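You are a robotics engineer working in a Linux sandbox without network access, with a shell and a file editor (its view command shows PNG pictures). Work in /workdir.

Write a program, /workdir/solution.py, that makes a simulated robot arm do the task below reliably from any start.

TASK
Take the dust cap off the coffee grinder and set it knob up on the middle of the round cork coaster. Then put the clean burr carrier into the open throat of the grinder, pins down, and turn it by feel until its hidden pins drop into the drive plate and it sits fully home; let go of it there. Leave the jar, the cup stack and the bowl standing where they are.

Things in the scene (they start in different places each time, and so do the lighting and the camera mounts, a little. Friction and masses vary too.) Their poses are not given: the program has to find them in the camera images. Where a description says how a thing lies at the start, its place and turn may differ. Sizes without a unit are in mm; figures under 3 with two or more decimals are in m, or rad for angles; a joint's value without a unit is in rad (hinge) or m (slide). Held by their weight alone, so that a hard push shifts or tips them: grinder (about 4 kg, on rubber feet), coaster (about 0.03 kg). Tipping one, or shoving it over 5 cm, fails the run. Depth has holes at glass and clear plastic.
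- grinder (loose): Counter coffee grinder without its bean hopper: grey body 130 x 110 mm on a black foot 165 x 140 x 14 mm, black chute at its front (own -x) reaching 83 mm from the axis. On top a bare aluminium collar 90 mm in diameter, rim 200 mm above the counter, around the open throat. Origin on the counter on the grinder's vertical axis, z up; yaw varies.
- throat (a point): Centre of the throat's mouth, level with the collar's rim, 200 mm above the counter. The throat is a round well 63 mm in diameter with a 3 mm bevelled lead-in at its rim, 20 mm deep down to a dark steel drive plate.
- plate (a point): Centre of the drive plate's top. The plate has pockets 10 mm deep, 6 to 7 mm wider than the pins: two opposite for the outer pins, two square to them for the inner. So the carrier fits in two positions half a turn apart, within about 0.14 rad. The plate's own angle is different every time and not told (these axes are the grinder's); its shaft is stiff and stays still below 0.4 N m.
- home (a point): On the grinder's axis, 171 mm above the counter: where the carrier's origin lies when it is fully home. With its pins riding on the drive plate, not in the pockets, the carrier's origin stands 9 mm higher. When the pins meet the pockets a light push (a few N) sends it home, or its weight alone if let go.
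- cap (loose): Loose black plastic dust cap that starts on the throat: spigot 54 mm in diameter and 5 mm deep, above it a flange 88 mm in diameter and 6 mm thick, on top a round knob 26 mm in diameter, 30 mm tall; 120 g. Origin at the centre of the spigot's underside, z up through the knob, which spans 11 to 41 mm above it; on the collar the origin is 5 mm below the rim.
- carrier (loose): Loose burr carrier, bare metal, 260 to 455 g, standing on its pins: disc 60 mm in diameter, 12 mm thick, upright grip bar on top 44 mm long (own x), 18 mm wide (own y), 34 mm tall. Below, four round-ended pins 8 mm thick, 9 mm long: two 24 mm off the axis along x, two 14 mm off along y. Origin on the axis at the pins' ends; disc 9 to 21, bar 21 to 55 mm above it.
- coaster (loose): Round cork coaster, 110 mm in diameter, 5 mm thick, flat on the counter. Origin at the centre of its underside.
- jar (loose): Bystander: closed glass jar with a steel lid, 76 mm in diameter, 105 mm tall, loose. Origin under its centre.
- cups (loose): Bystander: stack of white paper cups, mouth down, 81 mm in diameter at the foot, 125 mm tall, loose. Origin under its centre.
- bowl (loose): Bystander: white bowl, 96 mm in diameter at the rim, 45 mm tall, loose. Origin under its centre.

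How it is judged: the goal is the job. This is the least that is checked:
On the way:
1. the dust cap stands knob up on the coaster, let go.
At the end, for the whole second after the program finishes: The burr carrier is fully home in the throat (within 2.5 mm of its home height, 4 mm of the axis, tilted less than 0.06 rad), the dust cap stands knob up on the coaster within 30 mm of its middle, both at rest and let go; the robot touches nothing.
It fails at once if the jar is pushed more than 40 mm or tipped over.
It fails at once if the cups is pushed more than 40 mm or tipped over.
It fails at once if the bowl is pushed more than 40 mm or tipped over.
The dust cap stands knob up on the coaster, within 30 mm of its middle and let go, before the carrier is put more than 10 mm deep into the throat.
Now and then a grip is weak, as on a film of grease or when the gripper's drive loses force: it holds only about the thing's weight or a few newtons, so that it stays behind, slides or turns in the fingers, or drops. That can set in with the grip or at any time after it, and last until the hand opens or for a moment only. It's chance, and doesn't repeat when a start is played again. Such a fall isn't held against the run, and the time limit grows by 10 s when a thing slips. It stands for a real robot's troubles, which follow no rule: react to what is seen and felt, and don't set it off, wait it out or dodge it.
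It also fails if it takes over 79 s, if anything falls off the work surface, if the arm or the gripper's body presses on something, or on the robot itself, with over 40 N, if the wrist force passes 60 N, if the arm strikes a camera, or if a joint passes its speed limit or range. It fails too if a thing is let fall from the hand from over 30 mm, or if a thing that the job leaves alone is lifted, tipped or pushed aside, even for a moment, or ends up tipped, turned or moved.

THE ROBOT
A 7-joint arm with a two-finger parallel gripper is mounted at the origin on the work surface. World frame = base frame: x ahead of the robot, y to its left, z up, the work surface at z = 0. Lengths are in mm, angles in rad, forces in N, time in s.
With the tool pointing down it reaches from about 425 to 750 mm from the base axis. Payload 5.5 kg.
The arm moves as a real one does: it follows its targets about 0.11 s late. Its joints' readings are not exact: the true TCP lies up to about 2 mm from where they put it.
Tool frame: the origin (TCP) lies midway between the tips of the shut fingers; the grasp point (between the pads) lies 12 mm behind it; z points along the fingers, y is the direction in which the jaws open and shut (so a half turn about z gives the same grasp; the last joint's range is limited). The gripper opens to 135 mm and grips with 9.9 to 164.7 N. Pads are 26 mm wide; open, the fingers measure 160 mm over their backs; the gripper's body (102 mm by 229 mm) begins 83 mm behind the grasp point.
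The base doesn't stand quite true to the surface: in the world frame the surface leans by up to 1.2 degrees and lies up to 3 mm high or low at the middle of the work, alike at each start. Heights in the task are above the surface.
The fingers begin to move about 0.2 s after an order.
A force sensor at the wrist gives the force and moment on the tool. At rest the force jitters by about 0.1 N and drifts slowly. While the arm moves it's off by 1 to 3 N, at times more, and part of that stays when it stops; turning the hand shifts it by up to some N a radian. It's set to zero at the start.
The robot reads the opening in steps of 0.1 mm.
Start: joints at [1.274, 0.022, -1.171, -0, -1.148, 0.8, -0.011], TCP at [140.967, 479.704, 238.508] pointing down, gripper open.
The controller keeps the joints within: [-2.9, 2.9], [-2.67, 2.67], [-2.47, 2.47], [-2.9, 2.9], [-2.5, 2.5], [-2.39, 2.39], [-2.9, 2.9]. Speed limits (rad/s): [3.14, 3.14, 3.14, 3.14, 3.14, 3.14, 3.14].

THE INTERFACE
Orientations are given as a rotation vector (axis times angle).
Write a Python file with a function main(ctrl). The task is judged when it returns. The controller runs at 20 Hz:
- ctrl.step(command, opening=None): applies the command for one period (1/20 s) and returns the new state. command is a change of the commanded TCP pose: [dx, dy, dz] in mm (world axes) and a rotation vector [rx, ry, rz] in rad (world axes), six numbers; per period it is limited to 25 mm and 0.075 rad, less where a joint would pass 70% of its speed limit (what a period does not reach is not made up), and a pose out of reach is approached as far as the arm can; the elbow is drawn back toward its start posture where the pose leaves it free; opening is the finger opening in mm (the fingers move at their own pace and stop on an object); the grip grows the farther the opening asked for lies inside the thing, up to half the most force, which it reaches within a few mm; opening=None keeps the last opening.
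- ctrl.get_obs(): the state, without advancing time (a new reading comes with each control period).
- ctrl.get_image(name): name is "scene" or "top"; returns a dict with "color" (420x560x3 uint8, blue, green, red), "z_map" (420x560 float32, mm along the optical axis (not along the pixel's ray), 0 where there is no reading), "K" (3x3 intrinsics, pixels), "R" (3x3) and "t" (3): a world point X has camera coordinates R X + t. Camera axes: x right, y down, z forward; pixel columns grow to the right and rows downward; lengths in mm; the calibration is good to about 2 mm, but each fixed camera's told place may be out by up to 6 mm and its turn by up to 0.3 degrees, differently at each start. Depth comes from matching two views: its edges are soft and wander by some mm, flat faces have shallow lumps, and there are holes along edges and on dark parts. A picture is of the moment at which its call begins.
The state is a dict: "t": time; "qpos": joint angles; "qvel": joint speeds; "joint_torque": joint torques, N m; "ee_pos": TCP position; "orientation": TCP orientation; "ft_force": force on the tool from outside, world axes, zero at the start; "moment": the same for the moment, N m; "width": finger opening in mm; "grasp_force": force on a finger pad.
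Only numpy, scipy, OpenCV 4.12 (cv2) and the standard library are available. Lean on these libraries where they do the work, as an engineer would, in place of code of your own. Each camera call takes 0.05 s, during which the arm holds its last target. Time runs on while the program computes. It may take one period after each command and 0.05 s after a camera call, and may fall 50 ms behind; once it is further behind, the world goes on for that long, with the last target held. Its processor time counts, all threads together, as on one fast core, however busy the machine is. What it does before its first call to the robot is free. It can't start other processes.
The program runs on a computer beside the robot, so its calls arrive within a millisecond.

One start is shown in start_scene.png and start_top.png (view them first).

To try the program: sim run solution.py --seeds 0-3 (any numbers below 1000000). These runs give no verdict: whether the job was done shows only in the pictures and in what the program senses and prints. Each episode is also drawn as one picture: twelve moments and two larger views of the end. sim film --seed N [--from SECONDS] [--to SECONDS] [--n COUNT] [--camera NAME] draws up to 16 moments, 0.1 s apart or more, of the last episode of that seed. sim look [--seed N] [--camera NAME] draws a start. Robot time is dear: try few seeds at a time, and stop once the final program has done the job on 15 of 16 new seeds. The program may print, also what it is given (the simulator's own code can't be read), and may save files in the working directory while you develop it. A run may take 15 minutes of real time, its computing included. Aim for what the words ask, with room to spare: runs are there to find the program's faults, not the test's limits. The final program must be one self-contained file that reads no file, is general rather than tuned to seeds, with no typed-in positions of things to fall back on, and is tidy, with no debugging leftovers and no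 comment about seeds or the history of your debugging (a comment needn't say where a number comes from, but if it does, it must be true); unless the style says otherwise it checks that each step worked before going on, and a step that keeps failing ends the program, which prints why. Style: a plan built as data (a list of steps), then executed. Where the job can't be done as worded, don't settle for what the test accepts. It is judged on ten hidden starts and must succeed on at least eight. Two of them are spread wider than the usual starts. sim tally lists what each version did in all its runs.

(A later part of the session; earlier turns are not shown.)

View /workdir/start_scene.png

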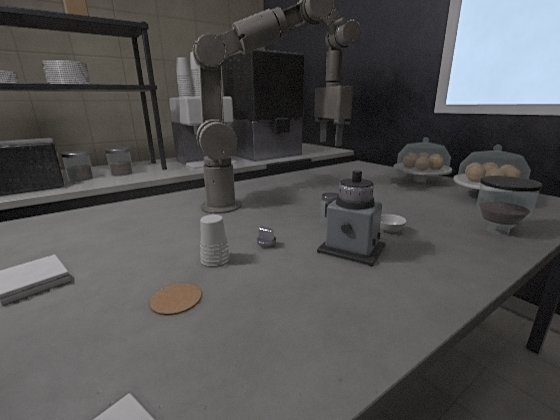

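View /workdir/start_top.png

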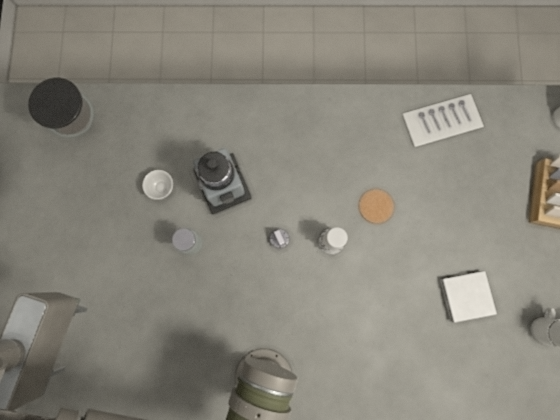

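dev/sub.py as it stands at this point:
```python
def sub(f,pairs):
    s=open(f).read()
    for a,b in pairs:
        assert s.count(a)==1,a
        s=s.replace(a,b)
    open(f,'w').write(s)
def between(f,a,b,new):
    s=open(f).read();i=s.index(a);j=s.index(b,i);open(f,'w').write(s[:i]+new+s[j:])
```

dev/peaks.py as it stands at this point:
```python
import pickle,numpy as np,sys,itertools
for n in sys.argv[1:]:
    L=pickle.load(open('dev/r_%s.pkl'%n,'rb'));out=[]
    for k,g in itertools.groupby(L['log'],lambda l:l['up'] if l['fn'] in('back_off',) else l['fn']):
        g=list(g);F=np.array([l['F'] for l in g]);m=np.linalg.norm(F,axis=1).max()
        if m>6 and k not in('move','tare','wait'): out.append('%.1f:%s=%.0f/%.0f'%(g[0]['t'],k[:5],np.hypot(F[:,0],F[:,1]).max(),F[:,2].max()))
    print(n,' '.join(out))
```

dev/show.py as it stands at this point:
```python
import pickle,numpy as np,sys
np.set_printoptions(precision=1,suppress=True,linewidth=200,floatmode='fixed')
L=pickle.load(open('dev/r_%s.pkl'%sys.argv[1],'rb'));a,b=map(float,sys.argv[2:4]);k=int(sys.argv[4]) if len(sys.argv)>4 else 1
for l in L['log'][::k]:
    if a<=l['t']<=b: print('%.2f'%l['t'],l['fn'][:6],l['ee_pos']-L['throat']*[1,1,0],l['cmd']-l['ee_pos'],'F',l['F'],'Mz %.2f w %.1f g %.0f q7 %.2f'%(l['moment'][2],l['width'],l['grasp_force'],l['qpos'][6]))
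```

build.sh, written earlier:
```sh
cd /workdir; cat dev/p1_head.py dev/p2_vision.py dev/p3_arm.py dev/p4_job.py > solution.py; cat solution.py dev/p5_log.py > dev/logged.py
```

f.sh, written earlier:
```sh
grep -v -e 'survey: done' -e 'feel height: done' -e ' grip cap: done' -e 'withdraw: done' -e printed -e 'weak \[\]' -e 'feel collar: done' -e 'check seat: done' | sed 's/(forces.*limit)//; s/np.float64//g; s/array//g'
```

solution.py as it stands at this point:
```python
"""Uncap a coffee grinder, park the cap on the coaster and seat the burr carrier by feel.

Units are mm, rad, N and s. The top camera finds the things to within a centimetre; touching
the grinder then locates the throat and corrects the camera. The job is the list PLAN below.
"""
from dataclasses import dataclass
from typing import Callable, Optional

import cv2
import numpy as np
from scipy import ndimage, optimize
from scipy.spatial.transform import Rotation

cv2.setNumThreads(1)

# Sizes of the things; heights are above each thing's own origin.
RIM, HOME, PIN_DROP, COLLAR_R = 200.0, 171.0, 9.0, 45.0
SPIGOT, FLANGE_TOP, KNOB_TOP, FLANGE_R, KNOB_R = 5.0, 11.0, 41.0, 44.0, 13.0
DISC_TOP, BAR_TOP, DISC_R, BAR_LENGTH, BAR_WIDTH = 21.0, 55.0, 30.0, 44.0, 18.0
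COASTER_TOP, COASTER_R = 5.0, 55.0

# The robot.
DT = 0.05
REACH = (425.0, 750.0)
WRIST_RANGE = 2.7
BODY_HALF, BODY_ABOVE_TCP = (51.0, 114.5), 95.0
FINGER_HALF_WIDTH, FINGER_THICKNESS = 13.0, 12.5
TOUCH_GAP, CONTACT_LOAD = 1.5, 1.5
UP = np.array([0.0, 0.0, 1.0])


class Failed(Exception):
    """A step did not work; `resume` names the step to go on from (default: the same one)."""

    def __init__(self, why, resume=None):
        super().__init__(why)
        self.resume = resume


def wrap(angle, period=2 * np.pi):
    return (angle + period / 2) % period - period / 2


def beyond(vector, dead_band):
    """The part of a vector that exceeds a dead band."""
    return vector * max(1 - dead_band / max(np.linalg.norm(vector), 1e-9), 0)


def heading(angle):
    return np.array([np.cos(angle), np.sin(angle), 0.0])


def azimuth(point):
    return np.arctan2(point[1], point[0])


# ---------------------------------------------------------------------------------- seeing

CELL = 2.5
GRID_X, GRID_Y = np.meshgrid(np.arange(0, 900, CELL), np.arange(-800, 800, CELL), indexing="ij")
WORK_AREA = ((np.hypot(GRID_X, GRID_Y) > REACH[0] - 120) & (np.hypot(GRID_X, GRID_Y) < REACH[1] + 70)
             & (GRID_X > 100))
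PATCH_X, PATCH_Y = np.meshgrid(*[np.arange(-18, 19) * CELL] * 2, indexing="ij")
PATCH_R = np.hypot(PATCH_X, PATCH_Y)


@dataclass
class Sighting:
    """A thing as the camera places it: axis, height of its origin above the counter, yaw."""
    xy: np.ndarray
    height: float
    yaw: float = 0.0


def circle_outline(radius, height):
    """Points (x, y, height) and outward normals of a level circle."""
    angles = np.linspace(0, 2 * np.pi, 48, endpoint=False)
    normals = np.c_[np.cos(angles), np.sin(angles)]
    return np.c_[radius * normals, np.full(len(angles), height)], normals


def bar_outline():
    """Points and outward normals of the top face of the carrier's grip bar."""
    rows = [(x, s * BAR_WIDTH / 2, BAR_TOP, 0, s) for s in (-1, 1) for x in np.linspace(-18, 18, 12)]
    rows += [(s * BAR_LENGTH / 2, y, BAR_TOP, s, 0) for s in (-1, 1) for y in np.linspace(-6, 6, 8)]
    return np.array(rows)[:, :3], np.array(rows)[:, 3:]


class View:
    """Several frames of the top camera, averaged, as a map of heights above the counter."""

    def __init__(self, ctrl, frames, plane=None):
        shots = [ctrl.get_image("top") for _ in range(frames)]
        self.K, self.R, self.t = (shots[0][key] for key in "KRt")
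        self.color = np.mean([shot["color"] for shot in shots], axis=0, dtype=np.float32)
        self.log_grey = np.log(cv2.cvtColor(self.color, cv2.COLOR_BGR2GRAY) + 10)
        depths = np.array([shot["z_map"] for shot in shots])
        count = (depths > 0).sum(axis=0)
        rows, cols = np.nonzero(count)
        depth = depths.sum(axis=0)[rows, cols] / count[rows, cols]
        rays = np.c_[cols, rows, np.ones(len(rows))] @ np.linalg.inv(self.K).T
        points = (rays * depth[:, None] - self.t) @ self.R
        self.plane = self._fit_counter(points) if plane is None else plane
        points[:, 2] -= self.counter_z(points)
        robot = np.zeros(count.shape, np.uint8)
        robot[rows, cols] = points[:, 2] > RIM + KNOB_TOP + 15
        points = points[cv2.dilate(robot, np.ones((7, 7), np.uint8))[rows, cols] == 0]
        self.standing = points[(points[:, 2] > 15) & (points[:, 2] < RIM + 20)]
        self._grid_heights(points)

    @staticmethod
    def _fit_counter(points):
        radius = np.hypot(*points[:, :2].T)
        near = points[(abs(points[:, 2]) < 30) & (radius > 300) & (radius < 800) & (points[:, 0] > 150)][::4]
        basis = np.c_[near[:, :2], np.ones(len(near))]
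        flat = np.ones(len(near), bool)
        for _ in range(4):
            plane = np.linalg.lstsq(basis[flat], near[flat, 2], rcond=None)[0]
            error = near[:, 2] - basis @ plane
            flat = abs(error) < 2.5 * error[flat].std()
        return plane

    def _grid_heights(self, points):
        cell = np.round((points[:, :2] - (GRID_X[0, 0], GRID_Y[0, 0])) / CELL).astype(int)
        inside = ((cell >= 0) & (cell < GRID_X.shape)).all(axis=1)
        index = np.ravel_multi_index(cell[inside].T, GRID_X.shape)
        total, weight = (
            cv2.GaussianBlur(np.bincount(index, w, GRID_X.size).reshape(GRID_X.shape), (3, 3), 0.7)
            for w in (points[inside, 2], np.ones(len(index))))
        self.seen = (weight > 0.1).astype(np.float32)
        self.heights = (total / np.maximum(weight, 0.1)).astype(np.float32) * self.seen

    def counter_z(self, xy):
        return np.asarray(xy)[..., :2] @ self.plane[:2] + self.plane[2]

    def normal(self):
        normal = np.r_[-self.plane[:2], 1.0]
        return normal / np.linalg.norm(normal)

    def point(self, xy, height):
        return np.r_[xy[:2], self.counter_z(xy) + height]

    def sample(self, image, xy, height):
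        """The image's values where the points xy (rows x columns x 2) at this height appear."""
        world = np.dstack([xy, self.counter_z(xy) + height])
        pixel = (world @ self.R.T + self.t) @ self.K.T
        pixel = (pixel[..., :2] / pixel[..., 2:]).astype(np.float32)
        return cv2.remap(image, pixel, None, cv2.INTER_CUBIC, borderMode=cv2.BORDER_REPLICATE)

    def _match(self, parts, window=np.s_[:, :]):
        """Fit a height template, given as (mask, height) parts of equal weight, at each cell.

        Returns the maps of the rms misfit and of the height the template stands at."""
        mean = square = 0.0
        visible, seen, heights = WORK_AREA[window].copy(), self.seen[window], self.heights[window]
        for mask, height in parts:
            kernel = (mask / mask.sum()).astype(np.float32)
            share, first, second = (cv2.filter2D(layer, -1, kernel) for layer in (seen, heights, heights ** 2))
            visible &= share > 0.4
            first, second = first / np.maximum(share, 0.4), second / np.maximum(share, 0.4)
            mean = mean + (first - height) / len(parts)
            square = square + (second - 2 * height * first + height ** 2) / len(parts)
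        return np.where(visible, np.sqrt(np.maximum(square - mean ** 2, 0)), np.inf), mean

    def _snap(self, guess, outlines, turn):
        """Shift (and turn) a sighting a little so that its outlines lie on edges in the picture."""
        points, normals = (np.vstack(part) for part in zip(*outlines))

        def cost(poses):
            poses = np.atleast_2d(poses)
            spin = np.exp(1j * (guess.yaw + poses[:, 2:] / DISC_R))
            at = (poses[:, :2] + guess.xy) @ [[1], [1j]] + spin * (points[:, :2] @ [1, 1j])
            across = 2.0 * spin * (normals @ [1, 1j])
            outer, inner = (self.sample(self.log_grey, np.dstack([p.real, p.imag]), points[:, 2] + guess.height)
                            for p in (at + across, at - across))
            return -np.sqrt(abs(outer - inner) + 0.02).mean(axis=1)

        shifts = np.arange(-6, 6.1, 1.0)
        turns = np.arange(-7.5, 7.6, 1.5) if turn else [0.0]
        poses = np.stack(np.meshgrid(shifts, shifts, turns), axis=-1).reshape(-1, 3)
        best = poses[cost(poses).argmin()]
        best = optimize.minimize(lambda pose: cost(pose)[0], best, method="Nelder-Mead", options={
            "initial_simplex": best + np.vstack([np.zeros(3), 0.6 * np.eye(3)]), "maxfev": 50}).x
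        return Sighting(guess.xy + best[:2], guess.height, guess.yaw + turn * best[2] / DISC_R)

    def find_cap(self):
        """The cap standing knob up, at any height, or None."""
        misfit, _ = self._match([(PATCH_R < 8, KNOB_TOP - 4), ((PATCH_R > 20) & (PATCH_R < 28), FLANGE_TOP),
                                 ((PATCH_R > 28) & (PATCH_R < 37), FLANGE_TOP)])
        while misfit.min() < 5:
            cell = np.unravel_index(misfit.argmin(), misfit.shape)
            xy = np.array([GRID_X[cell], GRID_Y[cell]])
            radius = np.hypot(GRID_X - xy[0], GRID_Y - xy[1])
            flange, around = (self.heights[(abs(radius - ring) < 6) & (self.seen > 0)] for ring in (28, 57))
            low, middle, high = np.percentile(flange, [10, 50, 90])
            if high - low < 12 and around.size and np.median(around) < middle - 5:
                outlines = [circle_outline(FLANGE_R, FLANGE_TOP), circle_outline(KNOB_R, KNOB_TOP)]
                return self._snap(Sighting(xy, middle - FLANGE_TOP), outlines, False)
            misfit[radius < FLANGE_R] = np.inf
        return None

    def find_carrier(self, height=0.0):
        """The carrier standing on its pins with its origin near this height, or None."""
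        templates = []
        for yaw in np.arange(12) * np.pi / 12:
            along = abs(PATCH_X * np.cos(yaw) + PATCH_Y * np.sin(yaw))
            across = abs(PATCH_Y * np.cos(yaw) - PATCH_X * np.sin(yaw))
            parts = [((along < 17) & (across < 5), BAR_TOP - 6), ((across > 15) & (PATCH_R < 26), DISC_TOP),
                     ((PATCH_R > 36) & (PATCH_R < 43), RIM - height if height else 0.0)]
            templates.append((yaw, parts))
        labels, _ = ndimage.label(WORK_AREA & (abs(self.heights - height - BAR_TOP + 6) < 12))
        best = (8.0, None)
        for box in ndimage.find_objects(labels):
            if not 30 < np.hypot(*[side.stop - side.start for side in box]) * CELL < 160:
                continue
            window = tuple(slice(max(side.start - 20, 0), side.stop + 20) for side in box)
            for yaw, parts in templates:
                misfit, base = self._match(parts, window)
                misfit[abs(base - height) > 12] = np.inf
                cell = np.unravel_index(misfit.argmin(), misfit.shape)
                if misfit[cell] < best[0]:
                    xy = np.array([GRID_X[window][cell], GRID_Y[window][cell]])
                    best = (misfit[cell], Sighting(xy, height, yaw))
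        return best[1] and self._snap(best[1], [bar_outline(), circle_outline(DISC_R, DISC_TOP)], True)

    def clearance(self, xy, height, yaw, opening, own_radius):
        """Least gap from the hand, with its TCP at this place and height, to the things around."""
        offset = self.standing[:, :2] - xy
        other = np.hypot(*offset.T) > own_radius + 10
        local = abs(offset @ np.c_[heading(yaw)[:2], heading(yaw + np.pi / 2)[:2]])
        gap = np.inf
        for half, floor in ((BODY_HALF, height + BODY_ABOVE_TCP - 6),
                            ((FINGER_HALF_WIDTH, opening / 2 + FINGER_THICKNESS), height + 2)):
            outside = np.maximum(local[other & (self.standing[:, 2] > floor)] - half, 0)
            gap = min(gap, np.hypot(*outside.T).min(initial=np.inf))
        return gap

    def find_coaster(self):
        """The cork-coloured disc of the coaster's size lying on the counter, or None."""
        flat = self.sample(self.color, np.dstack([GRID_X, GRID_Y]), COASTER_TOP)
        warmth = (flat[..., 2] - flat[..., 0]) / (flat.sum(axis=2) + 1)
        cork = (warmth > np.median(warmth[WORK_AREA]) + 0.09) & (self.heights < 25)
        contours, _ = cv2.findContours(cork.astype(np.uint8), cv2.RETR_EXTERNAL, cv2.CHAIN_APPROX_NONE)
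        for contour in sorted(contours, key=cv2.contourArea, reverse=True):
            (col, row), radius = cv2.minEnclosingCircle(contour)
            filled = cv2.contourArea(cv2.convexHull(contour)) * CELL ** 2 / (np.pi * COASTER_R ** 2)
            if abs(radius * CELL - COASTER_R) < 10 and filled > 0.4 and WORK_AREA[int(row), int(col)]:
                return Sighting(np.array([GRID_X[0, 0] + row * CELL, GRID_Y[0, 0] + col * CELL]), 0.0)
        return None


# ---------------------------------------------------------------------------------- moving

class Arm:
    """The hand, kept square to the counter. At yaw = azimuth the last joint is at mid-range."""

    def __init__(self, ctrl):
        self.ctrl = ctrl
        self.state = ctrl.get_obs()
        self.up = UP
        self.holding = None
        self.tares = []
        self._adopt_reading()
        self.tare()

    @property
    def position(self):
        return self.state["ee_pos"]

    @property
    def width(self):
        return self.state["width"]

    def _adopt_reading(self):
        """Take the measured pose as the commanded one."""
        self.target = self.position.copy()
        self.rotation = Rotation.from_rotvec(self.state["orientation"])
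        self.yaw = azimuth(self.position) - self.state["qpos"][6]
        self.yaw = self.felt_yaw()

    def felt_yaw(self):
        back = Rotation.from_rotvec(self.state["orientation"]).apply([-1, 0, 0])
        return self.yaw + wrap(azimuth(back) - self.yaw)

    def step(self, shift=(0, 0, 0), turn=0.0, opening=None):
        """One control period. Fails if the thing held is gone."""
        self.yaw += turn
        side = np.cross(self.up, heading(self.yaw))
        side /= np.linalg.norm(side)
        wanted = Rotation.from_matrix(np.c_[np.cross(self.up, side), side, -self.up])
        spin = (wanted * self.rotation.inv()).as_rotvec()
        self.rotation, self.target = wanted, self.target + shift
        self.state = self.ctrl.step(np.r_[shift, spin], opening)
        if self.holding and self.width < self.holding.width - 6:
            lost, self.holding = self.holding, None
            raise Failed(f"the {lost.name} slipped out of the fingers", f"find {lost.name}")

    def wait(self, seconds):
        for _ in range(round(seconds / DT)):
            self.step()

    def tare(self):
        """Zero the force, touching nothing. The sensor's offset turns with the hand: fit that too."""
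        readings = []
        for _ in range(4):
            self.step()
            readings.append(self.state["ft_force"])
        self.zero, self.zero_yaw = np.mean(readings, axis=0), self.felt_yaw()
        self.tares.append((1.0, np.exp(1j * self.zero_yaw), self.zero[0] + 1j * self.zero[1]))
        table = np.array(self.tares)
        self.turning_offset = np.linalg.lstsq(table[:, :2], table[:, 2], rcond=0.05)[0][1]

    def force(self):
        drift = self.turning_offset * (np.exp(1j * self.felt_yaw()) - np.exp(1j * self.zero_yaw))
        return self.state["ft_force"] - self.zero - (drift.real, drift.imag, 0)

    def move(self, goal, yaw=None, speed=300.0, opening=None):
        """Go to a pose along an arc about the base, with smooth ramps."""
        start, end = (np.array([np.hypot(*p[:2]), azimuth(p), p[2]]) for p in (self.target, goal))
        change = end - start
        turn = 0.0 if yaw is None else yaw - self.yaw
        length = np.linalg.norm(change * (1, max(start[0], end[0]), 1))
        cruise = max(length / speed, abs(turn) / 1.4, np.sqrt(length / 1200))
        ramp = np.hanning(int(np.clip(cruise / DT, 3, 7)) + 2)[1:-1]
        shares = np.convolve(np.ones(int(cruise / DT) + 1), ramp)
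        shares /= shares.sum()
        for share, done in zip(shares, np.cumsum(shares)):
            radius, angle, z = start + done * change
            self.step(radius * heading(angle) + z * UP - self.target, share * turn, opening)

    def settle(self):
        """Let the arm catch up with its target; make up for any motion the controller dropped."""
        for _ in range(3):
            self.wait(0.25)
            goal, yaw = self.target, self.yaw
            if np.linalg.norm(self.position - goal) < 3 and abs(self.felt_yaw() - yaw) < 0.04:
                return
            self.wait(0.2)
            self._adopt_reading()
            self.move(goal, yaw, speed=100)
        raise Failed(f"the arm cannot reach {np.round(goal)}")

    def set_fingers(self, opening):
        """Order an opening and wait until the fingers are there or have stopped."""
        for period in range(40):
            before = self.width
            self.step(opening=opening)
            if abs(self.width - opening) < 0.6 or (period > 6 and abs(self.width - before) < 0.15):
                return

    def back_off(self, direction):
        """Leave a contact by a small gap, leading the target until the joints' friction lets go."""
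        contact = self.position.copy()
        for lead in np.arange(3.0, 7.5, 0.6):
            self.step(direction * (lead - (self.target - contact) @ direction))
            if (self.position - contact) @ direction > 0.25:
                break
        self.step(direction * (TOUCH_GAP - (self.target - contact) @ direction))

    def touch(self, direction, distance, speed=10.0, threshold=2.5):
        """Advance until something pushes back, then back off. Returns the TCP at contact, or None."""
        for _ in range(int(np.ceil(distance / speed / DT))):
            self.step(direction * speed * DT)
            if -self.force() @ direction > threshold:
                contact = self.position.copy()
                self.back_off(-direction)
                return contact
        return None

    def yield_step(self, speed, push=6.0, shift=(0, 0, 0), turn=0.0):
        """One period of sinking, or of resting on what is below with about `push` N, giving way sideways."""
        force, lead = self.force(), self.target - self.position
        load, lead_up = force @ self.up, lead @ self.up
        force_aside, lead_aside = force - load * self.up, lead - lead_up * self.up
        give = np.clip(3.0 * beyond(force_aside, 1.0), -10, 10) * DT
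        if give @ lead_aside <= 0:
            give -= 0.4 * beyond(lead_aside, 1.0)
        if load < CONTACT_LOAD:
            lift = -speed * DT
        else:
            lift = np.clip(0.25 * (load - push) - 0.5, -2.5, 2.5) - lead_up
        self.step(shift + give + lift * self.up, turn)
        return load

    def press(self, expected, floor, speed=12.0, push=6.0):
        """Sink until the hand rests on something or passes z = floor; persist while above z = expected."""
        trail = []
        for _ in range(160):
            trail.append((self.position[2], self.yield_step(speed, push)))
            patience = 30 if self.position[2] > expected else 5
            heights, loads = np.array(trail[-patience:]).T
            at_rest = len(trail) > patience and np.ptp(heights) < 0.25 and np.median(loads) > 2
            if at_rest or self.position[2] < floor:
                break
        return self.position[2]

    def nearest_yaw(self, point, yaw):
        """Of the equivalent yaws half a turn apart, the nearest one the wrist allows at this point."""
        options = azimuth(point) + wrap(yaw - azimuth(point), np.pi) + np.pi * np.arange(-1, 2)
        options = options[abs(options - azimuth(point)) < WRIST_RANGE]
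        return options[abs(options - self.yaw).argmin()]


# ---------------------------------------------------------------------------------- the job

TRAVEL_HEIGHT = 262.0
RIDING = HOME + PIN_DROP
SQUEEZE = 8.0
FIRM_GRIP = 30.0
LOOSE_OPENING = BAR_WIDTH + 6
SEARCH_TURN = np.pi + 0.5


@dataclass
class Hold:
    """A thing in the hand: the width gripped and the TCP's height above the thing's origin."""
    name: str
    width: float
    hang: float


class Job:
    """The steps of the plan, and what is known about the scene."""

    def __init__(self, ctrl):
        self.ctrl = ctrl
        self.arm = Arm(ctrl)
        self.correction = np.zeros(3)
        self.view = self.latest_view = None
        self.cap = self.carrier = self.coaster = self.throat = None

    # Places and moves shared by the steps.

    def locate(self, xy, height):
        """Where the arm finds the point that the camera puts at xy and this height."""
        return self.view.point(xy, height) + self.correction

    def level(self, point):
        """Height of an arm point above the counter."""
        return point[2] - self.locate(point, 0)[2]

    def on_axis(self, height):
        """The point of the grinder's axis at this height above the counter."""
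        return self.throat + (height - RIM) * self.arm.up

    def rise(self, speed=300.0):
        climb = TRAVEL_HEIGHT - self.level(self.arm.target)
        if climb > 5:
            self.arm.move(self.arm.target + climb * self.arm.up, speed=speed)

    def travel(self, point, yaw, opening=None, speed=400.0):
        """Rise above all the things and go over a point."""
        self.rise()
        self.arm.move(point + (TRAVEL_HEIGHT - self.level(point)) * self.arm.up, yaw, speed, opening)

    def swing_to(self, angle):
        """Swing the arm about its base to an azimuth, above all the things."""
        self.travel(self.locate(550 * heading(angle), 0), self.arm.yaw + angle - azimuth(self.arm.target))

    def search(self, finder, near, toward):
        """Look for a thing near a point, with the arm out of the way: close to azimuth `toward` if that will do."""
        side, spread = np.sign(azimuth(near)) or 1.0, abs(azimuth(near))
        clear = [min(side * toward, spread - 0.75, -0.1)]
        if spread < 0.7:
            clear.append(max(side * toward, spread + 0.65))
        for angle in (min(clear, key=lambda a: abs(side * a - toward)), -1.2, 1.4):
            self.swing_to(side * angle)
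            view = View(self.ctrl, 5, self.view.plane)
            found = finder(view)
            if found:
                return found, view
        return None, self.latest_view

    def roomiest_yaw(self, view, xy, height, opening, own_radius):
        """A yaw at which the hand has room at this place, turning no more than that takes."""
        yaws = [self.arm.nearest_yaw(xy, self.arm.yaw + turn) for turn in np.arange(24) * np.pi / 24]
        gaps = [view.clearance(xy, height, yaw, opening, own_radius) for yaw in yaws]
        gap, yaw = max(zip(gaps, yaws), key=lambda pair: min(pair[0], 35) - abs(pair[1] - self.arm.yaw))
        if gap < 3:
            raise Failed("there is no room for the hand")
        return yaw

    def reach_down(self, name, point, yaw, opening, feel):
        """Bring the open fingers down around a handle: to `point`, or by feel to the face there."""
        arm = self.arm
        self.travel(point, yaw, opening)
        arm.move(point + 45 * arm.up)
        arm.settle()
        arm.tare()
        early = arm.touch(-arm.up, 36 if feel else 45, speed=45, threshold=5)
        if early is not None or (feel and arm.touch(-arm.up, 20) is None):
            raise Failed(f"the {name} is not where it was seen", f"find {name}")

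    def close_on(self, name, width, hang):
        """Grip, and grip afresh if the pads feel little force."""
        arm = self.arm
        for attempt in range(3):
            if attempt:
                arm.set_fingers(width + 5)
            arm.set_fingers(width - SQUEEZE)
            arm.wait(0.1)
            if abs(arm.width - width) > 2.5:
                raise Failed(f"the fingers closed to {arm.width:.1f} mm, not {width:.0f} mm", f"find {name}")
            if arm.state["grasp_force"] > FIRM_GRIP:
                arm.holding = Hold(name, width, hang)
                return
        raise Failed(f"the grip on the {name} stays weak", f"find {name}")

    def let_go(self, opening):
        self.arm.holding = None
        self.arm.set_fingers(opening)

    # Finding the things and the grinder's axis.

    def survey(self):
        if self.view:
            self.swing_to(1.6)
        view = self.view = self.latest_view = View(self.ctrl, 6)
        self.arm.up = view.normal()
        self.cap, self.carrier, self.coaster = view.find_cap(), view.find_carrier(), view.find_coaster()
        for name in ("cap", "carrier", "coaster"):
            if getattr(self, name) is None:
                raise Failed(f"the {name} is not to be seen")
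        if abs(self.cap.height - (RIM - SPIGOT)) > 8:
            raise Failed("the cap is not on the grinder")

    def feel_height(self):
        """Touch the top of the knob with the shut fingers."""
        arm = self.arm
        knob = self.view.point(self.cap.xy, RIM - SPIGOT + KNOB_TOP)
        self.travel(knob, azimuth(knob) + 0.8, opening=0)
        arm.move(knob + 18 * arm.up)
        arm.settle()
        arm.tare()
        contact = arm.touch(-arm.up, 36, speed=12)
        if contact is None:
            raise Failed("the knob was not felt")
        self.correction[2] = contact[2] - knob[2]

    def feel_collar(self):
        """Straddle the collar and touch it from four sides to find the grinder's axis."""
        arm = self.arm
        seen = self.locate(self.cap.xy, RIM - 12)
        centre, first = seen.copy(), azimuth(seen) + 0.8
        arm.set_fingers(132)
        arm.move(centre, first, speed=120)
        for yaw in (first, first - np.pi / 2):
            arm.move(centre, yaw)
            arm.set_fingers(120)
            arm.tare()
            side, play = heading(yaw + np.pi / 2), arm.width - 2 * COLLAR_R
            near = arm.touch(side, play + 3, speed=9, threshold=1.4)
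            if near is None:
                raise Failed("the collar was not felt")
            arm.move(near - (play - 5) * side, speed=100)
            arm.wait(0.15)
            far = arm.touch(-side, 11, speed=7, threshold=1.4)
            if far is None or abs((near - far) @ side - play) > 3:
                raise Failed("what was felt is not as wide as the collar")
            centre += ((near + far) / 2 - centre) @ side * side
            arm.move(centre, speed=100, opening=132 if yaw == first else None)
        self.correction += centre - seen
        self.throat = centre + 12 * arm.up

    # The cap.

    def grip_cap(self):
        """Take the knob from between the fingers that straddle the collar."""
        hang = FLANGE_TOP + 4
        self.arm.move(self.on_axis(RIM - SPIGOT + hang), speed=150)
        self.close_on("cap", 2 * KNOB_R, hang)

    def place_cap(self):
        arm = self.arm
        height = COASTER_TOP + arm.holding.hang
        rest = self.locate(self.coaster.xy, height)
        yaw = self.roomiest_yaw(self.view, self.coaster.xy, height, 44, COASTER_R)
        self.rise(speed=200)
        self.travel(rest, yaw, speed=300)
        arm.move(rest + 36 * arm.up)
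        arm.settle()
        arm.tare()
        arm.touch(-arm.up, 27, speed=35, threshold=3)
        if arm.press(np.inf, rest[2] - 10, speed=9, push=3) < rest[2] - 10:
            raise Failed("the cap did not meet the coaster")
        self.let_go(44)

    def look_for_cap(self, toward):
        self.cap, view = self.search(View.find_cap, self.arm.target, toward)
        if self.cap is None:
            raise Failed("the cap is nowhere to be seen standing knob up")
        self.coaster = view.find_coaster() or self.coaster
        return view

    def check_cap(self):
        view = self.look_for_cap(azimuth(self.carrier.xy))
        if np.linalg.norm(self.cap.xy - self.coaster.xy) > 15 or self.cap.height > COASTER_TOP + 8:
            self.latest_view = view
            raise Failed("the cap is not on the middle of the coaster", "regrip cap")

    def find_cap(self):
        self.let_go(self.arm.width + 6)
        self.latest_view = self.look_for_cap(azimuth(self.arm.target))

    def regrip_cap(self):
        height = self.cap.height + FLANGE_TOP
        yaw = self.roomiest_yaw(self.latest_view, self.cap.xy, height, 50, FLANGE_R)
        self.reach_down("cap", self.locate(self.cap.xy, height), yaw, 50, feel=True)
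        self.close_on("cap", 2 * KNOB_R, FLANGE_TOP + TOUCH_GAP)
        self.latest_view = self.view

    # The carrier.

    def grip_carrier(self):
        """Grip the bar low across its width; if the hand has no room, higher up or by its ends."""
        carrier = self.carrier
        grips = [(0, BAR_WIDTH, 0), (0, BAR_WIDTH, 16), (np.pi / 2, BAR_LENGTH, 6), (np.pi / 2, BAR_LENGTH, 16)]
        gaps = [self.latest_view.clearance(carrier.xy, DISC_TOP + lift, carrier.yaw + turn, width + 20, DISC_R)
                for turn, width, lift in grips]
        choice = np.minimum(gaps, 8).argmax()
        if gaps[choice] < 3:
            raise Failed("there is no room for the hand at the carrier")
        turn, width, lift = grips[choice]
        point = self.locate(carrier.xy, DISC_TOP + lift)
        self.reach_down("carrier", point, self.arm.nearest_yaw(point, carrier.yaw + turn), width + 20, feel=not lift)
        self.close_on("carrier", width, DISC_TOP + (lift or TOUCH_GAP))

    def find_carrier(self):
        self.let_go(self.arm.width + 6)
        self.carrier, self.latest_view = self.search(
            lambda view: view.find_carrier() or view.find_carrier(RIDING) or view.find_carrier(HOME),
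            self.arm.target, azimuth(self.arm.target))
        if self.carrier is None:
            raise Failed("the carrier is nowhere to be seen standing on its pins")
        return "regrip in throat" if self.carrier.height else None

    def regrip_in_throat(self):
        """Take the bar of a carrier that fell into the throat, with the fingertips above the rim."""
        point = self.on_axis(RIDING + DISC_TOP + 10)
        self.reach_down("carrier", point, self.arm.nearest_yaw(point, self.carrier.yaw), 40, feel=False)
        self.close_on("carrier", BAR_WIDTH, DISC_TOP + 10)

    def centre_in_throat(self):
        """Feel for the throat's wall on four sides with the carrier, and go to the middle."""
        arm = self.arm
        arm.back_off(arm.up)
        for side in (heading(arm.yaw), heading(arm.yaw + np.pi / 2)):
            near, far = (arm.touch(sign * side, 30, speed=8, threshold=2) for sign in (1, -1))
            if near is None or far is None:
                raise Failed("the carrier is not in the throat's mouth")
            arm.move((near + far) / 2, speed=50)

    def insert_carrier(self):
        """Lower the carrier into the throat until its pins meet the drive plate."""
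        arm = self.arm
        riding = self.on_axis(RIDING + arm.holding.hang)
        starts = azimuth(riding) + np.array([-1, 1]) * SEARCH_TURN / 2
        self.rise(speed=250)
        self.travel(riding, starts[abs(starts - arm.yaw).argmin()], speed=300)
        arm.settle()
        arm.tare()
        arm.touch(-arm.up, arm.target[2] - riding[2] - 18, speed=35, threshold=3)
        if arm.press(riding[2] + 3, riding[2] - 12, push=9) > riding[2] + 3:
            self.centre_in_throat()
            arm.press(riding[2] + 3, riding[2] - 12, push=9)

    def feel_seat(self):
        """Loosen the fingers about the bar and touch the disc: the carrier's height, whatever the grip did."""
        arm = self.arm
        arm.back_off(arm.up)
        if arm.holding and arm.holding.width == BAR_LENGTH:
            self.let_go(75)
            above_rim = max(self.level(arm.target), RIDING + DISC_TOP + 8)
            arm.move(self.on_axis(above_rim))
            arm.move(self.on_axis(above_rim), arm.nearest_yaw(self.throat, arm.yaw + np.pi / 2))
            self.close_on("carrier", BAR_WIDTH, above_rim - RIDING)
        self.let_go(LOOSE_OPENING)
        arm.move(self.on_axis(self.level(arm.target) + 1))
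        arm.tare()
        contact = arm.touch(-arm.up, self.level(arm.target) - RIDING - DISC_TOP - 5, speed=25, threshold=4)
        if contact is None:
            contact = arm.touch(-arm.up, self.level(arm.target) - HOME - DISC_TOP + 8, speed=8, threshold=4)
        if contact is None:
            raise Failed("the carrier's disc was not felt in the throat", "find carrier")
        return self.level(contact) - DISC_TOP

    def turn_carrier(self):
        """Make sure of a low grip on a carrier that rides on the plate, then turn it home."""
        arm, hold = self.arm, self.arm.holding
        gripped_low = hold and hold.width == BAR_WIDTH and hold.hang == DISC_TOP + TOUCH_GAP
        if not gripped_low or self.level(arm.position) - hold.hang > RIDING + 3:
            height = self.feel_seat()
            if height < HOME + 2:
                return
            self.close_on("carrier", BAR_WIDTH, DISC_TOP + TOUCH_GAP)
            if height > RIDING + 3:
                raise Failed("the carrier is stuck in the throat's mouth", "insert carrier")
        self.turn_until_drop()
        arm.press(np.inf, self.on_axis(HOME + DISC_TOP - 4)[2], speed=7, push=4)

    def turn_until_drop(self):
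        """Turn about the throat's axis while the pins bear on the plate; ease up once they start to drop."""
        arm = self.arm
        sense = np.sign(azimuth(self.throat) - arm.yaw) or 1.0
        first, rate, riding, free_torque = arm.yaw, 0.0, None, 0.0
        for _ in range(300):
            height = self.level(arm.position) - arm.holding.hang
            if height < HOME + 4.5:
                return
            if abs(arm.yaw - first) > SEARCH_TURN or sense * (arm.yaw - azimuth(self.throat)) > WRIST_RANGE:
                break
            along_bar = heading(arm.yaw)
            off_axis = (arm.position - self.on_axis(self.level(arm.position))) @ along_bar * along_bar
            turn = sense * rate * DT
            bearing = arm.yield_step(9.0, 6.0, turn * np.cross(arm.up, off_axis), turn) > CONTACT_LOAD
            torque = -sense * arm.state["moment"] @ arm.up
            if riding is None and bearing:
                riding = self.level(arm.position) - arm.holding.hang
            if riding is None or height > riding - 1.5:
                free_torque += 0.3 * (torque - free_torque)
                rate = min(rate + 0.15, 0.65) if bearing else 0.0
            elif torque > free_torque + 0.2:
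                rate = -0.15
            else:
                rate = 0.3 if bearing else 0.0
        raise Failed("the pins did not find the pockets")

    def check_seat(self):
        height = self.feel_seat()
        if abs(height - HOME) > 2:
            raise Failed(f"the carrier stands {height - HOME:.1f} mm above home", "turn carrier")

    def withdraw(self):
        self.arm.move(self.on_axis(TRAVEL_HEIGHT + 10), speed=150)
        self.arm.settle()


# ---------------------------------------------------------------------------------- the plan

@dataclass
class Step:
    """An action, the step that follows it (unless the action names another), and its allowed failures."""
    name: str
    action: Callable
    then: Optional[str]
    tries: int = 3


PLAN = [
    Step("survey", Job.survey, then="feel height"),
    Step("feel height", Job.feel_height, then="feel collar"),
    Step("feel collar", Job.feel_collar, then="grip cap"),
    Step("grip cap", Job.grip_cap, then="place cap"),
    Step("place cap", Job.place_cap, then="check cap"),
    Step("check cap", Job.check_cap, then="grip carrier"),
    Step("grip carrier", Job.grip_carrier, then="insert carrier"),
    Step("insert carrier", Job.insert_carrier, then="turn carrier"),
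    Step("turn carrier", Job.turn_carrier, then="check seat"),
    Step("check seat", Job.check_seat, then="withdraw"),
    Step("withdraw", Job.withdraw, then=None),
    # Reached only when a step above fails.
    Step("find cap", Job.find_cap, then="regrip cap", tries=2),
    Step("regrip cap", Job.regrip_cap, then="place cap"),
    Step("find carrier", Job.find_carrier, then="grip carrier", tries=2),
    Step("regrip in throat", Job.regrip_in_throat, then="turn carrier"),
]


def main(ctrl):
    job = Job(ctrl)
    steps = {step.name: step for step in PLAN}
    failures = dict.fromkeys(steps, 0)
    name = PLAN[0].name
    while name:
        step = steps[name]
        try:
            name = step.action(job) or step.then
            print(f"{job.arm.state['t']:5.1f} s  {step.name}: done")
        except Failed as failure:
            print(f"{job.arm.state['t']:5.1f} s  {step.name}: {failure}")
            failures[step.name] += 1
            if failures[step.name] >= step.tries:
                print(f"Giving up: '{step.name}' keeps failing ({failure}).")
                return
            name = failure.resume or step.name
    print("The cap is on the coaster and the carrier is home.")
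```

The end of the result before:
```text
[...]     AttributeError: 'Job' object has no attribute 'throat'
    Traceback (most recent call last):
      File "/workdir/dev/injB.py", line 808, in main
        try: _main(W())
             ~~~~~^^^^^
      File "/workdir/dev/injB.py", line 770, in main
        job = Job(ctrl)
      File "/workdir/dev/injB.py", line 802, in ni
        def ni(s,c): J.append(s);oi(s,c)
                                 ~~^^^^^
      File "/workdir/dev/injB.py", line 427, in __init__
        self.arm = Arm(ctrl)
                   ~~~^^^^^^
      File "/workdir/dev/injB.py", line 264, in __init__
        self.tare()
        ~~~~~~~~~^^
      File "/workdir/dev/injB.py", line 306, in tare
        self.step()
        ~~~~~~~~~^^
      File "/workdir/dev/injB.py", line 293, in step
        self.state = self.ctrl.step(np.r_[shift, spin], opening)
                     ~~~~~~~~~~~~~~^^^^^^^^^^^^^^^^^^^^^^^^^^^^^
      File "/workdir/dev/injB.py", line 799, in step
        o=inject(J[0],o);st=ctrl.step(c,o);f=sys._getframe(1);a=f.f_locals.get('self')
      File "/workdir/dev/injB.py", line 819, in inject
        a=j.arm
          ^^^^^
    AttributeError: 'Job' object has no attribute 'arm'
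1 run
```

```bash
cd /workdir; python3 - <<'E'
import sys;sys.path.insert(0,'dev')
from sub import *
sub('dev/p4_job.py',[('''        self.coaster = view.find_coaster() or self.coaster
''','''        coaster = view.find_coaster()
        if coaster and np.linalg.norm(coaster.xy - self.coaster.xy) > 12:
            self.coaster = coaster
''')])
E
sh dev/build.sh
cat > dev/mk.sh <<'EE'
cd /workdir; cat solution.py dev/p5_log.py > dev/$1.py; cat >> dev/$1.py <<E
FAULTS=$2
ST={'n':0,'w':0}
def inject(j,o):
    a=getattr(j,'arm',None)
    if ST['n']>0:
        ST['n']-=1
        return ST['w']+6 if ST['n'] else ST['w']-SQUEEZE
    if a and a.holding and FAULTS and a.holding.name==FAULTS[0][0] and FAULTS[0][1](j.level(a.position),np.linalg.norm((a.position-j.throat)[:2]),a):
        FAULTS.pop(0);ST.update(n=9,w=a.holding.width);print('   INJECT',round(a.state['t'],1));return ST['w']+6
    return o
E
EE
sh dev/mk.sh injA "[('cap',lambda h,d,a:True),('carrier',lambda h,d,a:d<3 and h<255)]"
sh dev/mk.sh injB "[('cap',lambda h,d,a:d>130),('carrier',lambda h,d,a:h>25)]"
sim run dev/injA.py --seeds 5 | sh dev/f.sh; sim run dev/injB.py --seeds 7 | sh dev/f.sh
```

```text
seed 5: ran (64.51 s, 0.66 s of it while the program computed)
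  peaks : {'wrist_N': 14.99, 'joint_speed': 0.54}
       INJECT 18.9
     19.7 s  place cap: the cap slipped out of the fingers
     21.5 s  find cap: done
     26.9 s  regrip cap: done
     33.7 s  place cap: done
     36.5 s  check cap: done
     42.4 s  grip carrier: done
       INJECT 46.0
     46.8 s  insert carrier: the carrier slipped out of the fingers
     48.9 s  find carrier: done
     53.2 s  regrip in throat: done
       seat 8.65
     60.2 s  turn carrier: done
       seat -0.1
    The cap is on the coaster and the carrier is home.
    weak [(19.1, 0), (19.2, 0), (19.2, 0), (19.3, 0)]
    log 704_24 corr [0.4 2.3 5.3] carrier (([707.,  26.]), (1.74), (0.0)) coaster [307. 352.] toff (2.9+2j)
seed 5 drawn, picture: /workdir/pics/film_19_5.png
1 run
seed 7: ran (68.57 s, 1.02 s of it while the program computed)
  peaks : {'wrist_N': 16.03, 'joint_speed': 0.45}
       INJECT 20.3
     21.1 s  place cap: the cap slipped out of the fingers
     23.2 s  find cap: done
     29.2 s  regrip cap: done
     35.8 s  place cap: done
     38.4 s  check cap: done
     44.0 s  grip carrier: done
       INJECT 44.3
     45.1 s  insert carrier: the carrier slipped out of the fingers
     47.2 s  find carrier: done
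     53.6 s  grip carrier: done
     60.5 s  insert carrier: done
     64.1 s  turn carrier: done
       seat 0.01
    The cap is on the coaster and the carrier is home.
    weak [(20.5, 0), (20.6, 0), (20.6, 0), (20.7, 0)]
    log 568_12 corr [7.8 3.6 8.2] carrier (([ 663., -287.]), (2.28), (18.6)) coaster [535. 228.] toff (2.2-2.2j)
seed 7 drawn, picture: /workdir/pics/film_20_7.png
1 run
```

View /workdir/pics/film_20_7.png

```bash
cd /workdir; python3 dev/peaks.py 704_24 568_12;  python3 dev/show.py 568_12 44 45.3 2; python3 dev/show.py 568_12 60.3 64.3 2
```

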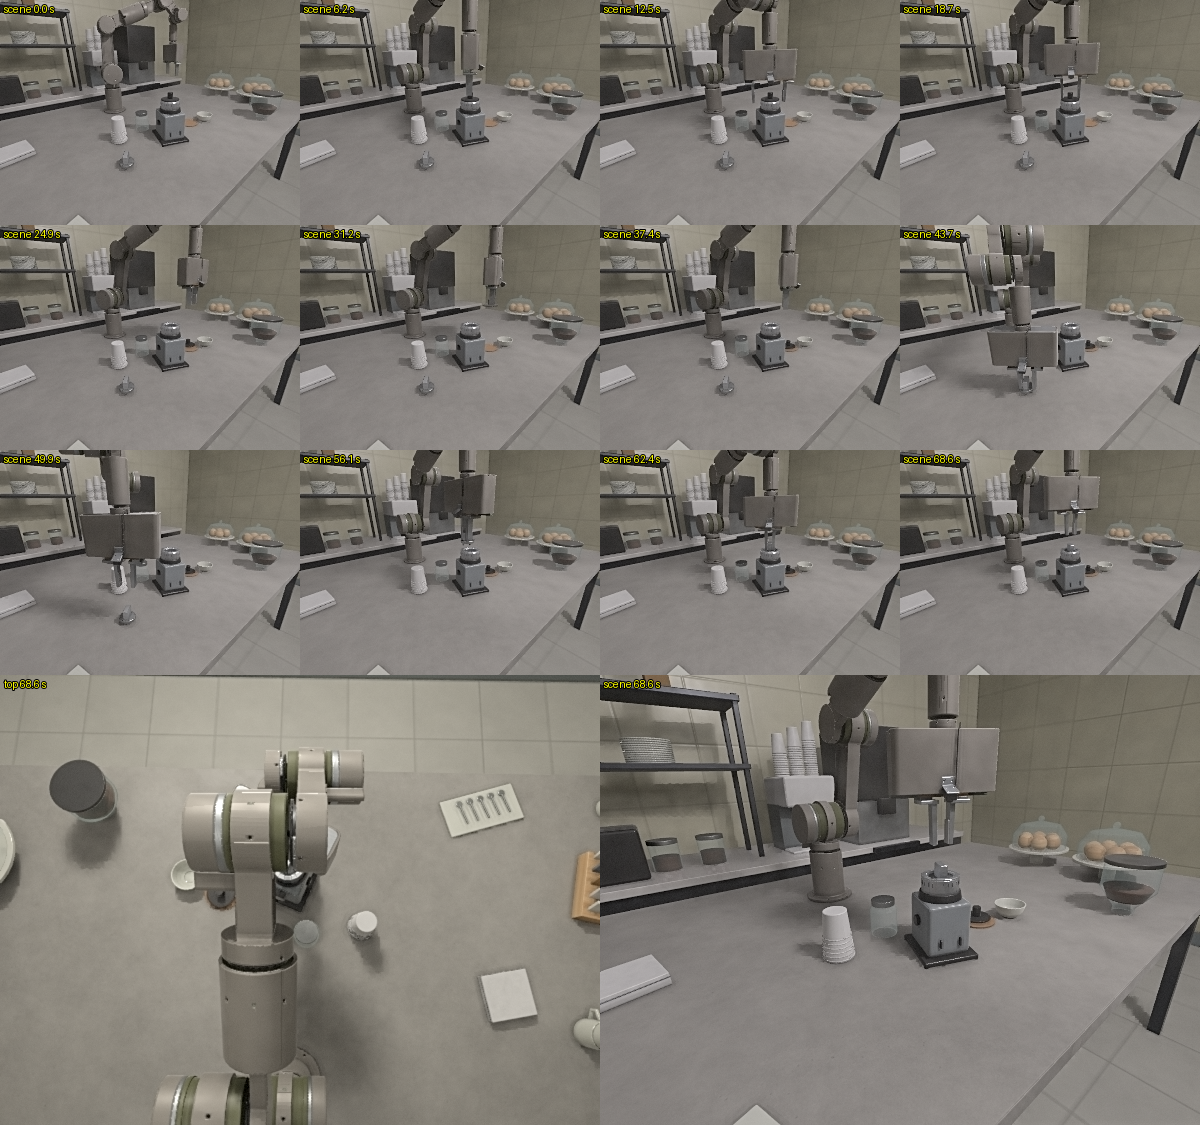

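```text
704_24 4.3:touch=1/6 32.1:yield=4/15 33.3:set_f=3/14 39.6:touch=2/10 55.9:yield=3/15 61.1:touch=2/13
568_12 4.1:touch=2/17 26.3:touch=3/11 33.9:yield=3/8 35.4:set_f=3/8 41.2:touch=2/6 50.8:touch=3/7 58.1:yield=7/10 64.2:feel_=1/10 64.5:set_f=5/5
44.05 wait [  66.4 -287.7   23.6] [ 0.6 -0.5  0.3] F [-0.2  0.5 -3.4] Mz 0.07 w 17.7 g 82 q7 0.35
44.15 move [  66.3 -287.7   24.0] [ 0.7 -0.5  2.3] F [-0.4  0.7 -3.7] Mz 0.06 w 17.8 g 44 q7 0.35
44.25 move [  67.6 -288.3   26.5] [-0.7  0.0 11.9] F [ 1.2 -0.0 -4.6] Mz 0.06 w 17.8 g 44 q7 0.35
44.35 move [  66.3 -287.7   35.7] [ 0.4 -0.7 24.3] F [-1.3  0.2 -5.5] Mz 0.07 w 17.7 g 82 q7 0.35
44.45 move [  65.9 -287.5   57.0] [ 0.5 -1.0 27.0] F [-0.0 -0.5 -3.4] Mz 0.06 w 17.7 g 82 q7 0.35
44.55 move [  66.9 -288.0   82.0] [-0.8 -0.6 26.1] F [1.0 0.4 0.2] Mz 0.07 w 21.1 g 0 q7 0.35
44.65 move [  67.2 -288.1  106.6] [-1.3 -0.6 25.5] F [-0.4  0.5  0.4] Mz 0.06 w 23.7 g 0 q7 0.35
44.75 move [  67.1 -288.1  130.7] [-1.4 -0.8 25.4] F [ 0.6  0.6 -0.1] Mz 0.06 w 24.0 g 0 q7 0.35
44.85 move [  66.9 -288.0  156.2] [-1.4 -1.0 24.0] F [ 0.1  1.1 -0.2] Mz 0.08 w 24.0 g 0 q7 0.35
44.95 move [  65.5 -287.5  183.7] [-0.3 -1.6 20.6] F [-1.6 -0.1  0.7] Mz 0.07 w 24.0 g 0 q7 0.35
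45.05 move [  64.5 -287.1  209.3] [ 0.4 -2.1 19.0] F [-1.8  0.7 -0.1] Mz 0.06 w 13.6 g 0 q7 0.35
45.15 set_fi [  64.3 -287.1  233.1] [ 0.5 -2.2  6.7] F [ 0.2 -0.1  2.5] Mz 0.08 w 10.4 g 0 q7 0.35
45.25 set_fi [  64.6 -287.2  244.3] [ 0.2 -2.0 -4.4] F [-0.2  0.1  2.2] Mz 0.07 w 10.0 g 0 q7 0.35
60.37 yield_ [ -1.1  -6.4 205.4] [-0.3 -0.2 -0.8] F [-0.8  0.2  6.4] Mz 0.09 w 17.7 g 82 q7 1.80
60.47 yield_ [ -1.1  -6.4 205.4] [-0.4 -0.2 -1.1] F [-0.3  0.4  6.5] Mz 0.09 w 17.7 g 82 q7 1.80
60.57 yield_ [ -1.1  -6.4 205.4] [-0.3 -0.2 -0.1] F [0.2 0.0 8.5] Mz 0.09 w 17.7 g 82 q7 1.80
60.67 yield_ [ -1.2  -6.4 205.4] [-0.1 -0.2  0.1] F [0.2 0.4 8.7] Mz 0.05 w 17.7 g 82 q7 1.79
60.77 yield_ [ -1.2  -6.5 205.4] [ 0.2 -0.2  0.3] F [0.5 0.4 9.3] Mz 0.04 w 17.7 g 82 q7 1.77
60.87 yield_ [ -1.2  -6.6 205.4] [ 0.6 -0.2  0.3] F [ 0.7 -0.0  8.8] Mz 0.05 w 17.7 g 82 q7 1.72
60.97 yield_ [ -1.1  -6.6 205.4] [ 1.0 -0.1  0.3] F [ 2.4 -1.3  8.9] Mz 0.02 w 17.7 g 82 q7 1.66
61.07 yield_ [ -1.0  -6.8 205.4] [ 2.0 -0.2  0.1] F [ 5.7 -1.6  7.6] Mz -0.04 w 17.7 g 82 q7 1.59
61.17 yield_ [ -0.6  -7.0 206.0] [ 3.1 -0.2 -1.1] F [ 4.7  0.1 -0.2] Mz 0.02 w 17.7 g 82 q7 1.53
61.27 yield_ [ -0.1  -7.1 205.6] [ 3.4 -0.0 -1.6] F [ 2.5 -0.3  1.9] Mz 0.06 w 17.7 g 82 q7 1.48
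61.37 yield_ [  0.9  -7.1 205.4] [ 1.8 -0.0  0.0] F [-1.3 -0.5  8.5] Mz 0.09 w 17.7 g 82 q7 1.46
61.47 yield_ [  1.8  -7.1 205.7] [ 0.8 -0.0 -1.2] F [ 0.3 -0.2  1.9] Mz 0.08 w 17.7 g 82 q7 1.45
61.57 yield_ [  2.3  -7.1 205.4] [ 0.7  0.1 -0.3] F [-1.0 -0.2  9.0] Mz 0.06 w 17.7 g 82 q7 1.41
61.67 yield_ [  3.0  -7.1 205.6] [ 0.4  0.2 -0.7] F [-3.7  0.4  4.3] Mz 0.07 w 17.7 g 82 q7 1.35
61.77 yield_ [  3.2  -7.1 205.5] [-0.1  0.4 -0.4] F [-2.4 -0.2  6.4] Mz 0.06 w 17.7 g 82 q7 1.29
61.87 yield_ [  3.2  -7.1 205.5] [ 0.1  0.5 -0.3] F [-0.1  0.0  6.6] Mz 0.06 w 17.7 g 82 q7 1.22
61.97 yield_ [  3.4  -7.1 205.6] [ 0.4  0.7 -1.0] F [0.3 0.9 3.1] Mz 0.07 w 17.7 g 82 q7 1.16
62.07 yield_ [  3.9  -7.0 205.4] [ 0.3  1.0 -0.2] F [-1.2  2.0  7.3] Mz 0.05 w 17.7 g 82 q7 1.10
62.17 yield_ [  4.5  -7.0 205.6] [-0.1  1.6 -0.8] F [-2.3  2.3  5.1] Mz 0.06 w 17.7 g 82 q7 1.03
62.27 yield_ [  4.6  -7.0 205.5] [-0.1  2.4 -0.4] F [-1.4  2.8  5.9] Mz 0.05 w 17.7 g 82 q7 0.97
62.37 yield_ [  4.7  -6.9 205.5] [-0.1  3.5 -0.8] F [-1.6  6.7  5.7] Mz 0.00 w 17.7 g 82 q7 0.90
62.47 yield_ [  4.8  -6.4 205.5] [-0.0  4.3 -0.5] F [-0.0  5.0  5.3] Mz 0.01 w 17.7 g 82 q7 0.84
62.57 yield_ [  5.5  -5.6 205.5] [-0.3  4.5 -0.8] F [0.4 0.4 5.1] Mz 0.05 w 17.7 g 82 q7 0.78
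62.67 yield_ [  6.0  -5.2 205.4] [-0.4  3.2 -0.5] F [-0.1  0.6  6.0] Mz 0.05 w 17.7 g 82 q7 0.71
62.77 yield_ [  6.3  -5.2 205.3] [-0.3  2.7 -0.6] F [-2.2  2.2  3.7] Mz 0.07 w 17.7 g 82 q7 0.65
62.87 yield_ [  6.3  -5.1 205.0] [-0.5  3.7 -1.0] F [-1.5  4.7  2.9] Mz 0.04 w 17.7 g 82 q7 0.58
62.97 yield_ [  6.3  -4.7 204.9] [-0.6  4.7 -1.7] F [-0.8  3.9  0.7] Mz 0.02 w 17.7 g 82 q7 0.52
63.07 yield_ [  6.3  -3.8 205.0] [-0.7  4.4 -2.6] F [0.3 0.2 0.4] Mz 0.05 w 17.7 g 82 q7 0.47
63.17 yield_ [  6.8  -3.3 205.1] [-0.8  1.9 -3.6] F [ 0.1 -0.2  0.4] Mz 0.04 w 17.7 g 82 q7 0.46
63.27 yield_ [  7.3  -3.3 204.7] [-1.1  1.5 -4.2] F [-1.5 -0.0  0.3] Mz 0.05 w 17.7 g 82 q7 0.45
63.37 yield_ [  6.9  -3.3 203.2] [-0.6  1.2 -3.6] F [ 0.7 -0.2  0.5] Mz 0.05 w 17.7 g 82 q7 0.45
63.47 yield_ [  6.2  -3.2 201.5] [ 0.2  1.0 -2.7] F [ 0.4 -0.3  0.7] Mz 0.05 w 17.7 g 82 q7 0.45
63.57 yield_ [  5.2  -2.7 200.0] [ 1.2  0.5 -2.0] F [ 0.4  0.2 -0.1] Mz 0.04 w 17.7 g 82 q7 0.45
63.67 yield_ [  5.3  -2.5 198.8] [ 0.9  0.2 -1.5] F [0.2 0.6 0.3] Mz 0.05 w 17.7 g 82 q7 0.45
63.77 yield_ [  5.6  -2.4 197.6] [ 0.6  0.1 -1.1] F [0.7 0.5 0.3] Mz 0.05 w 17.7 g 82 q7 0.45
63.87 yield_ [  5.9  -2.3 196.9] [ 0.4  0.1 -1.0] F [-0.9  0.0  7.2] Mz 0.07 w 17.7 g 82 q7 0.45
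63.97 yield_ [  6.0  -2.3 196.8] [0.2 0.1 1.1] F [-1.3 -0.0 10.0] Mz 0.09 w 17.7 g 82 q7 0.45
64.07 yield_ [  6.0  -2.3 196.8] [0.2 0.1 1.1] F [-1.2  0.1 10.0] Mz 0.08 w 17.7 g 82 q7 0.45
64.17 back_o [  6.0  -2.3 196.8] [0.1 0.0 3.0] F [-1.0 -0.1  9.9] Mz 0.09 w 17.7 g 82 q7 0.45
64.27 back_o [  6.0  -2.3 196.8] [0.1 0.0 4.2] F [-1.1 -0.1 10.0] Mz 0.09 w 17.7 g 82 q7 0.45
```

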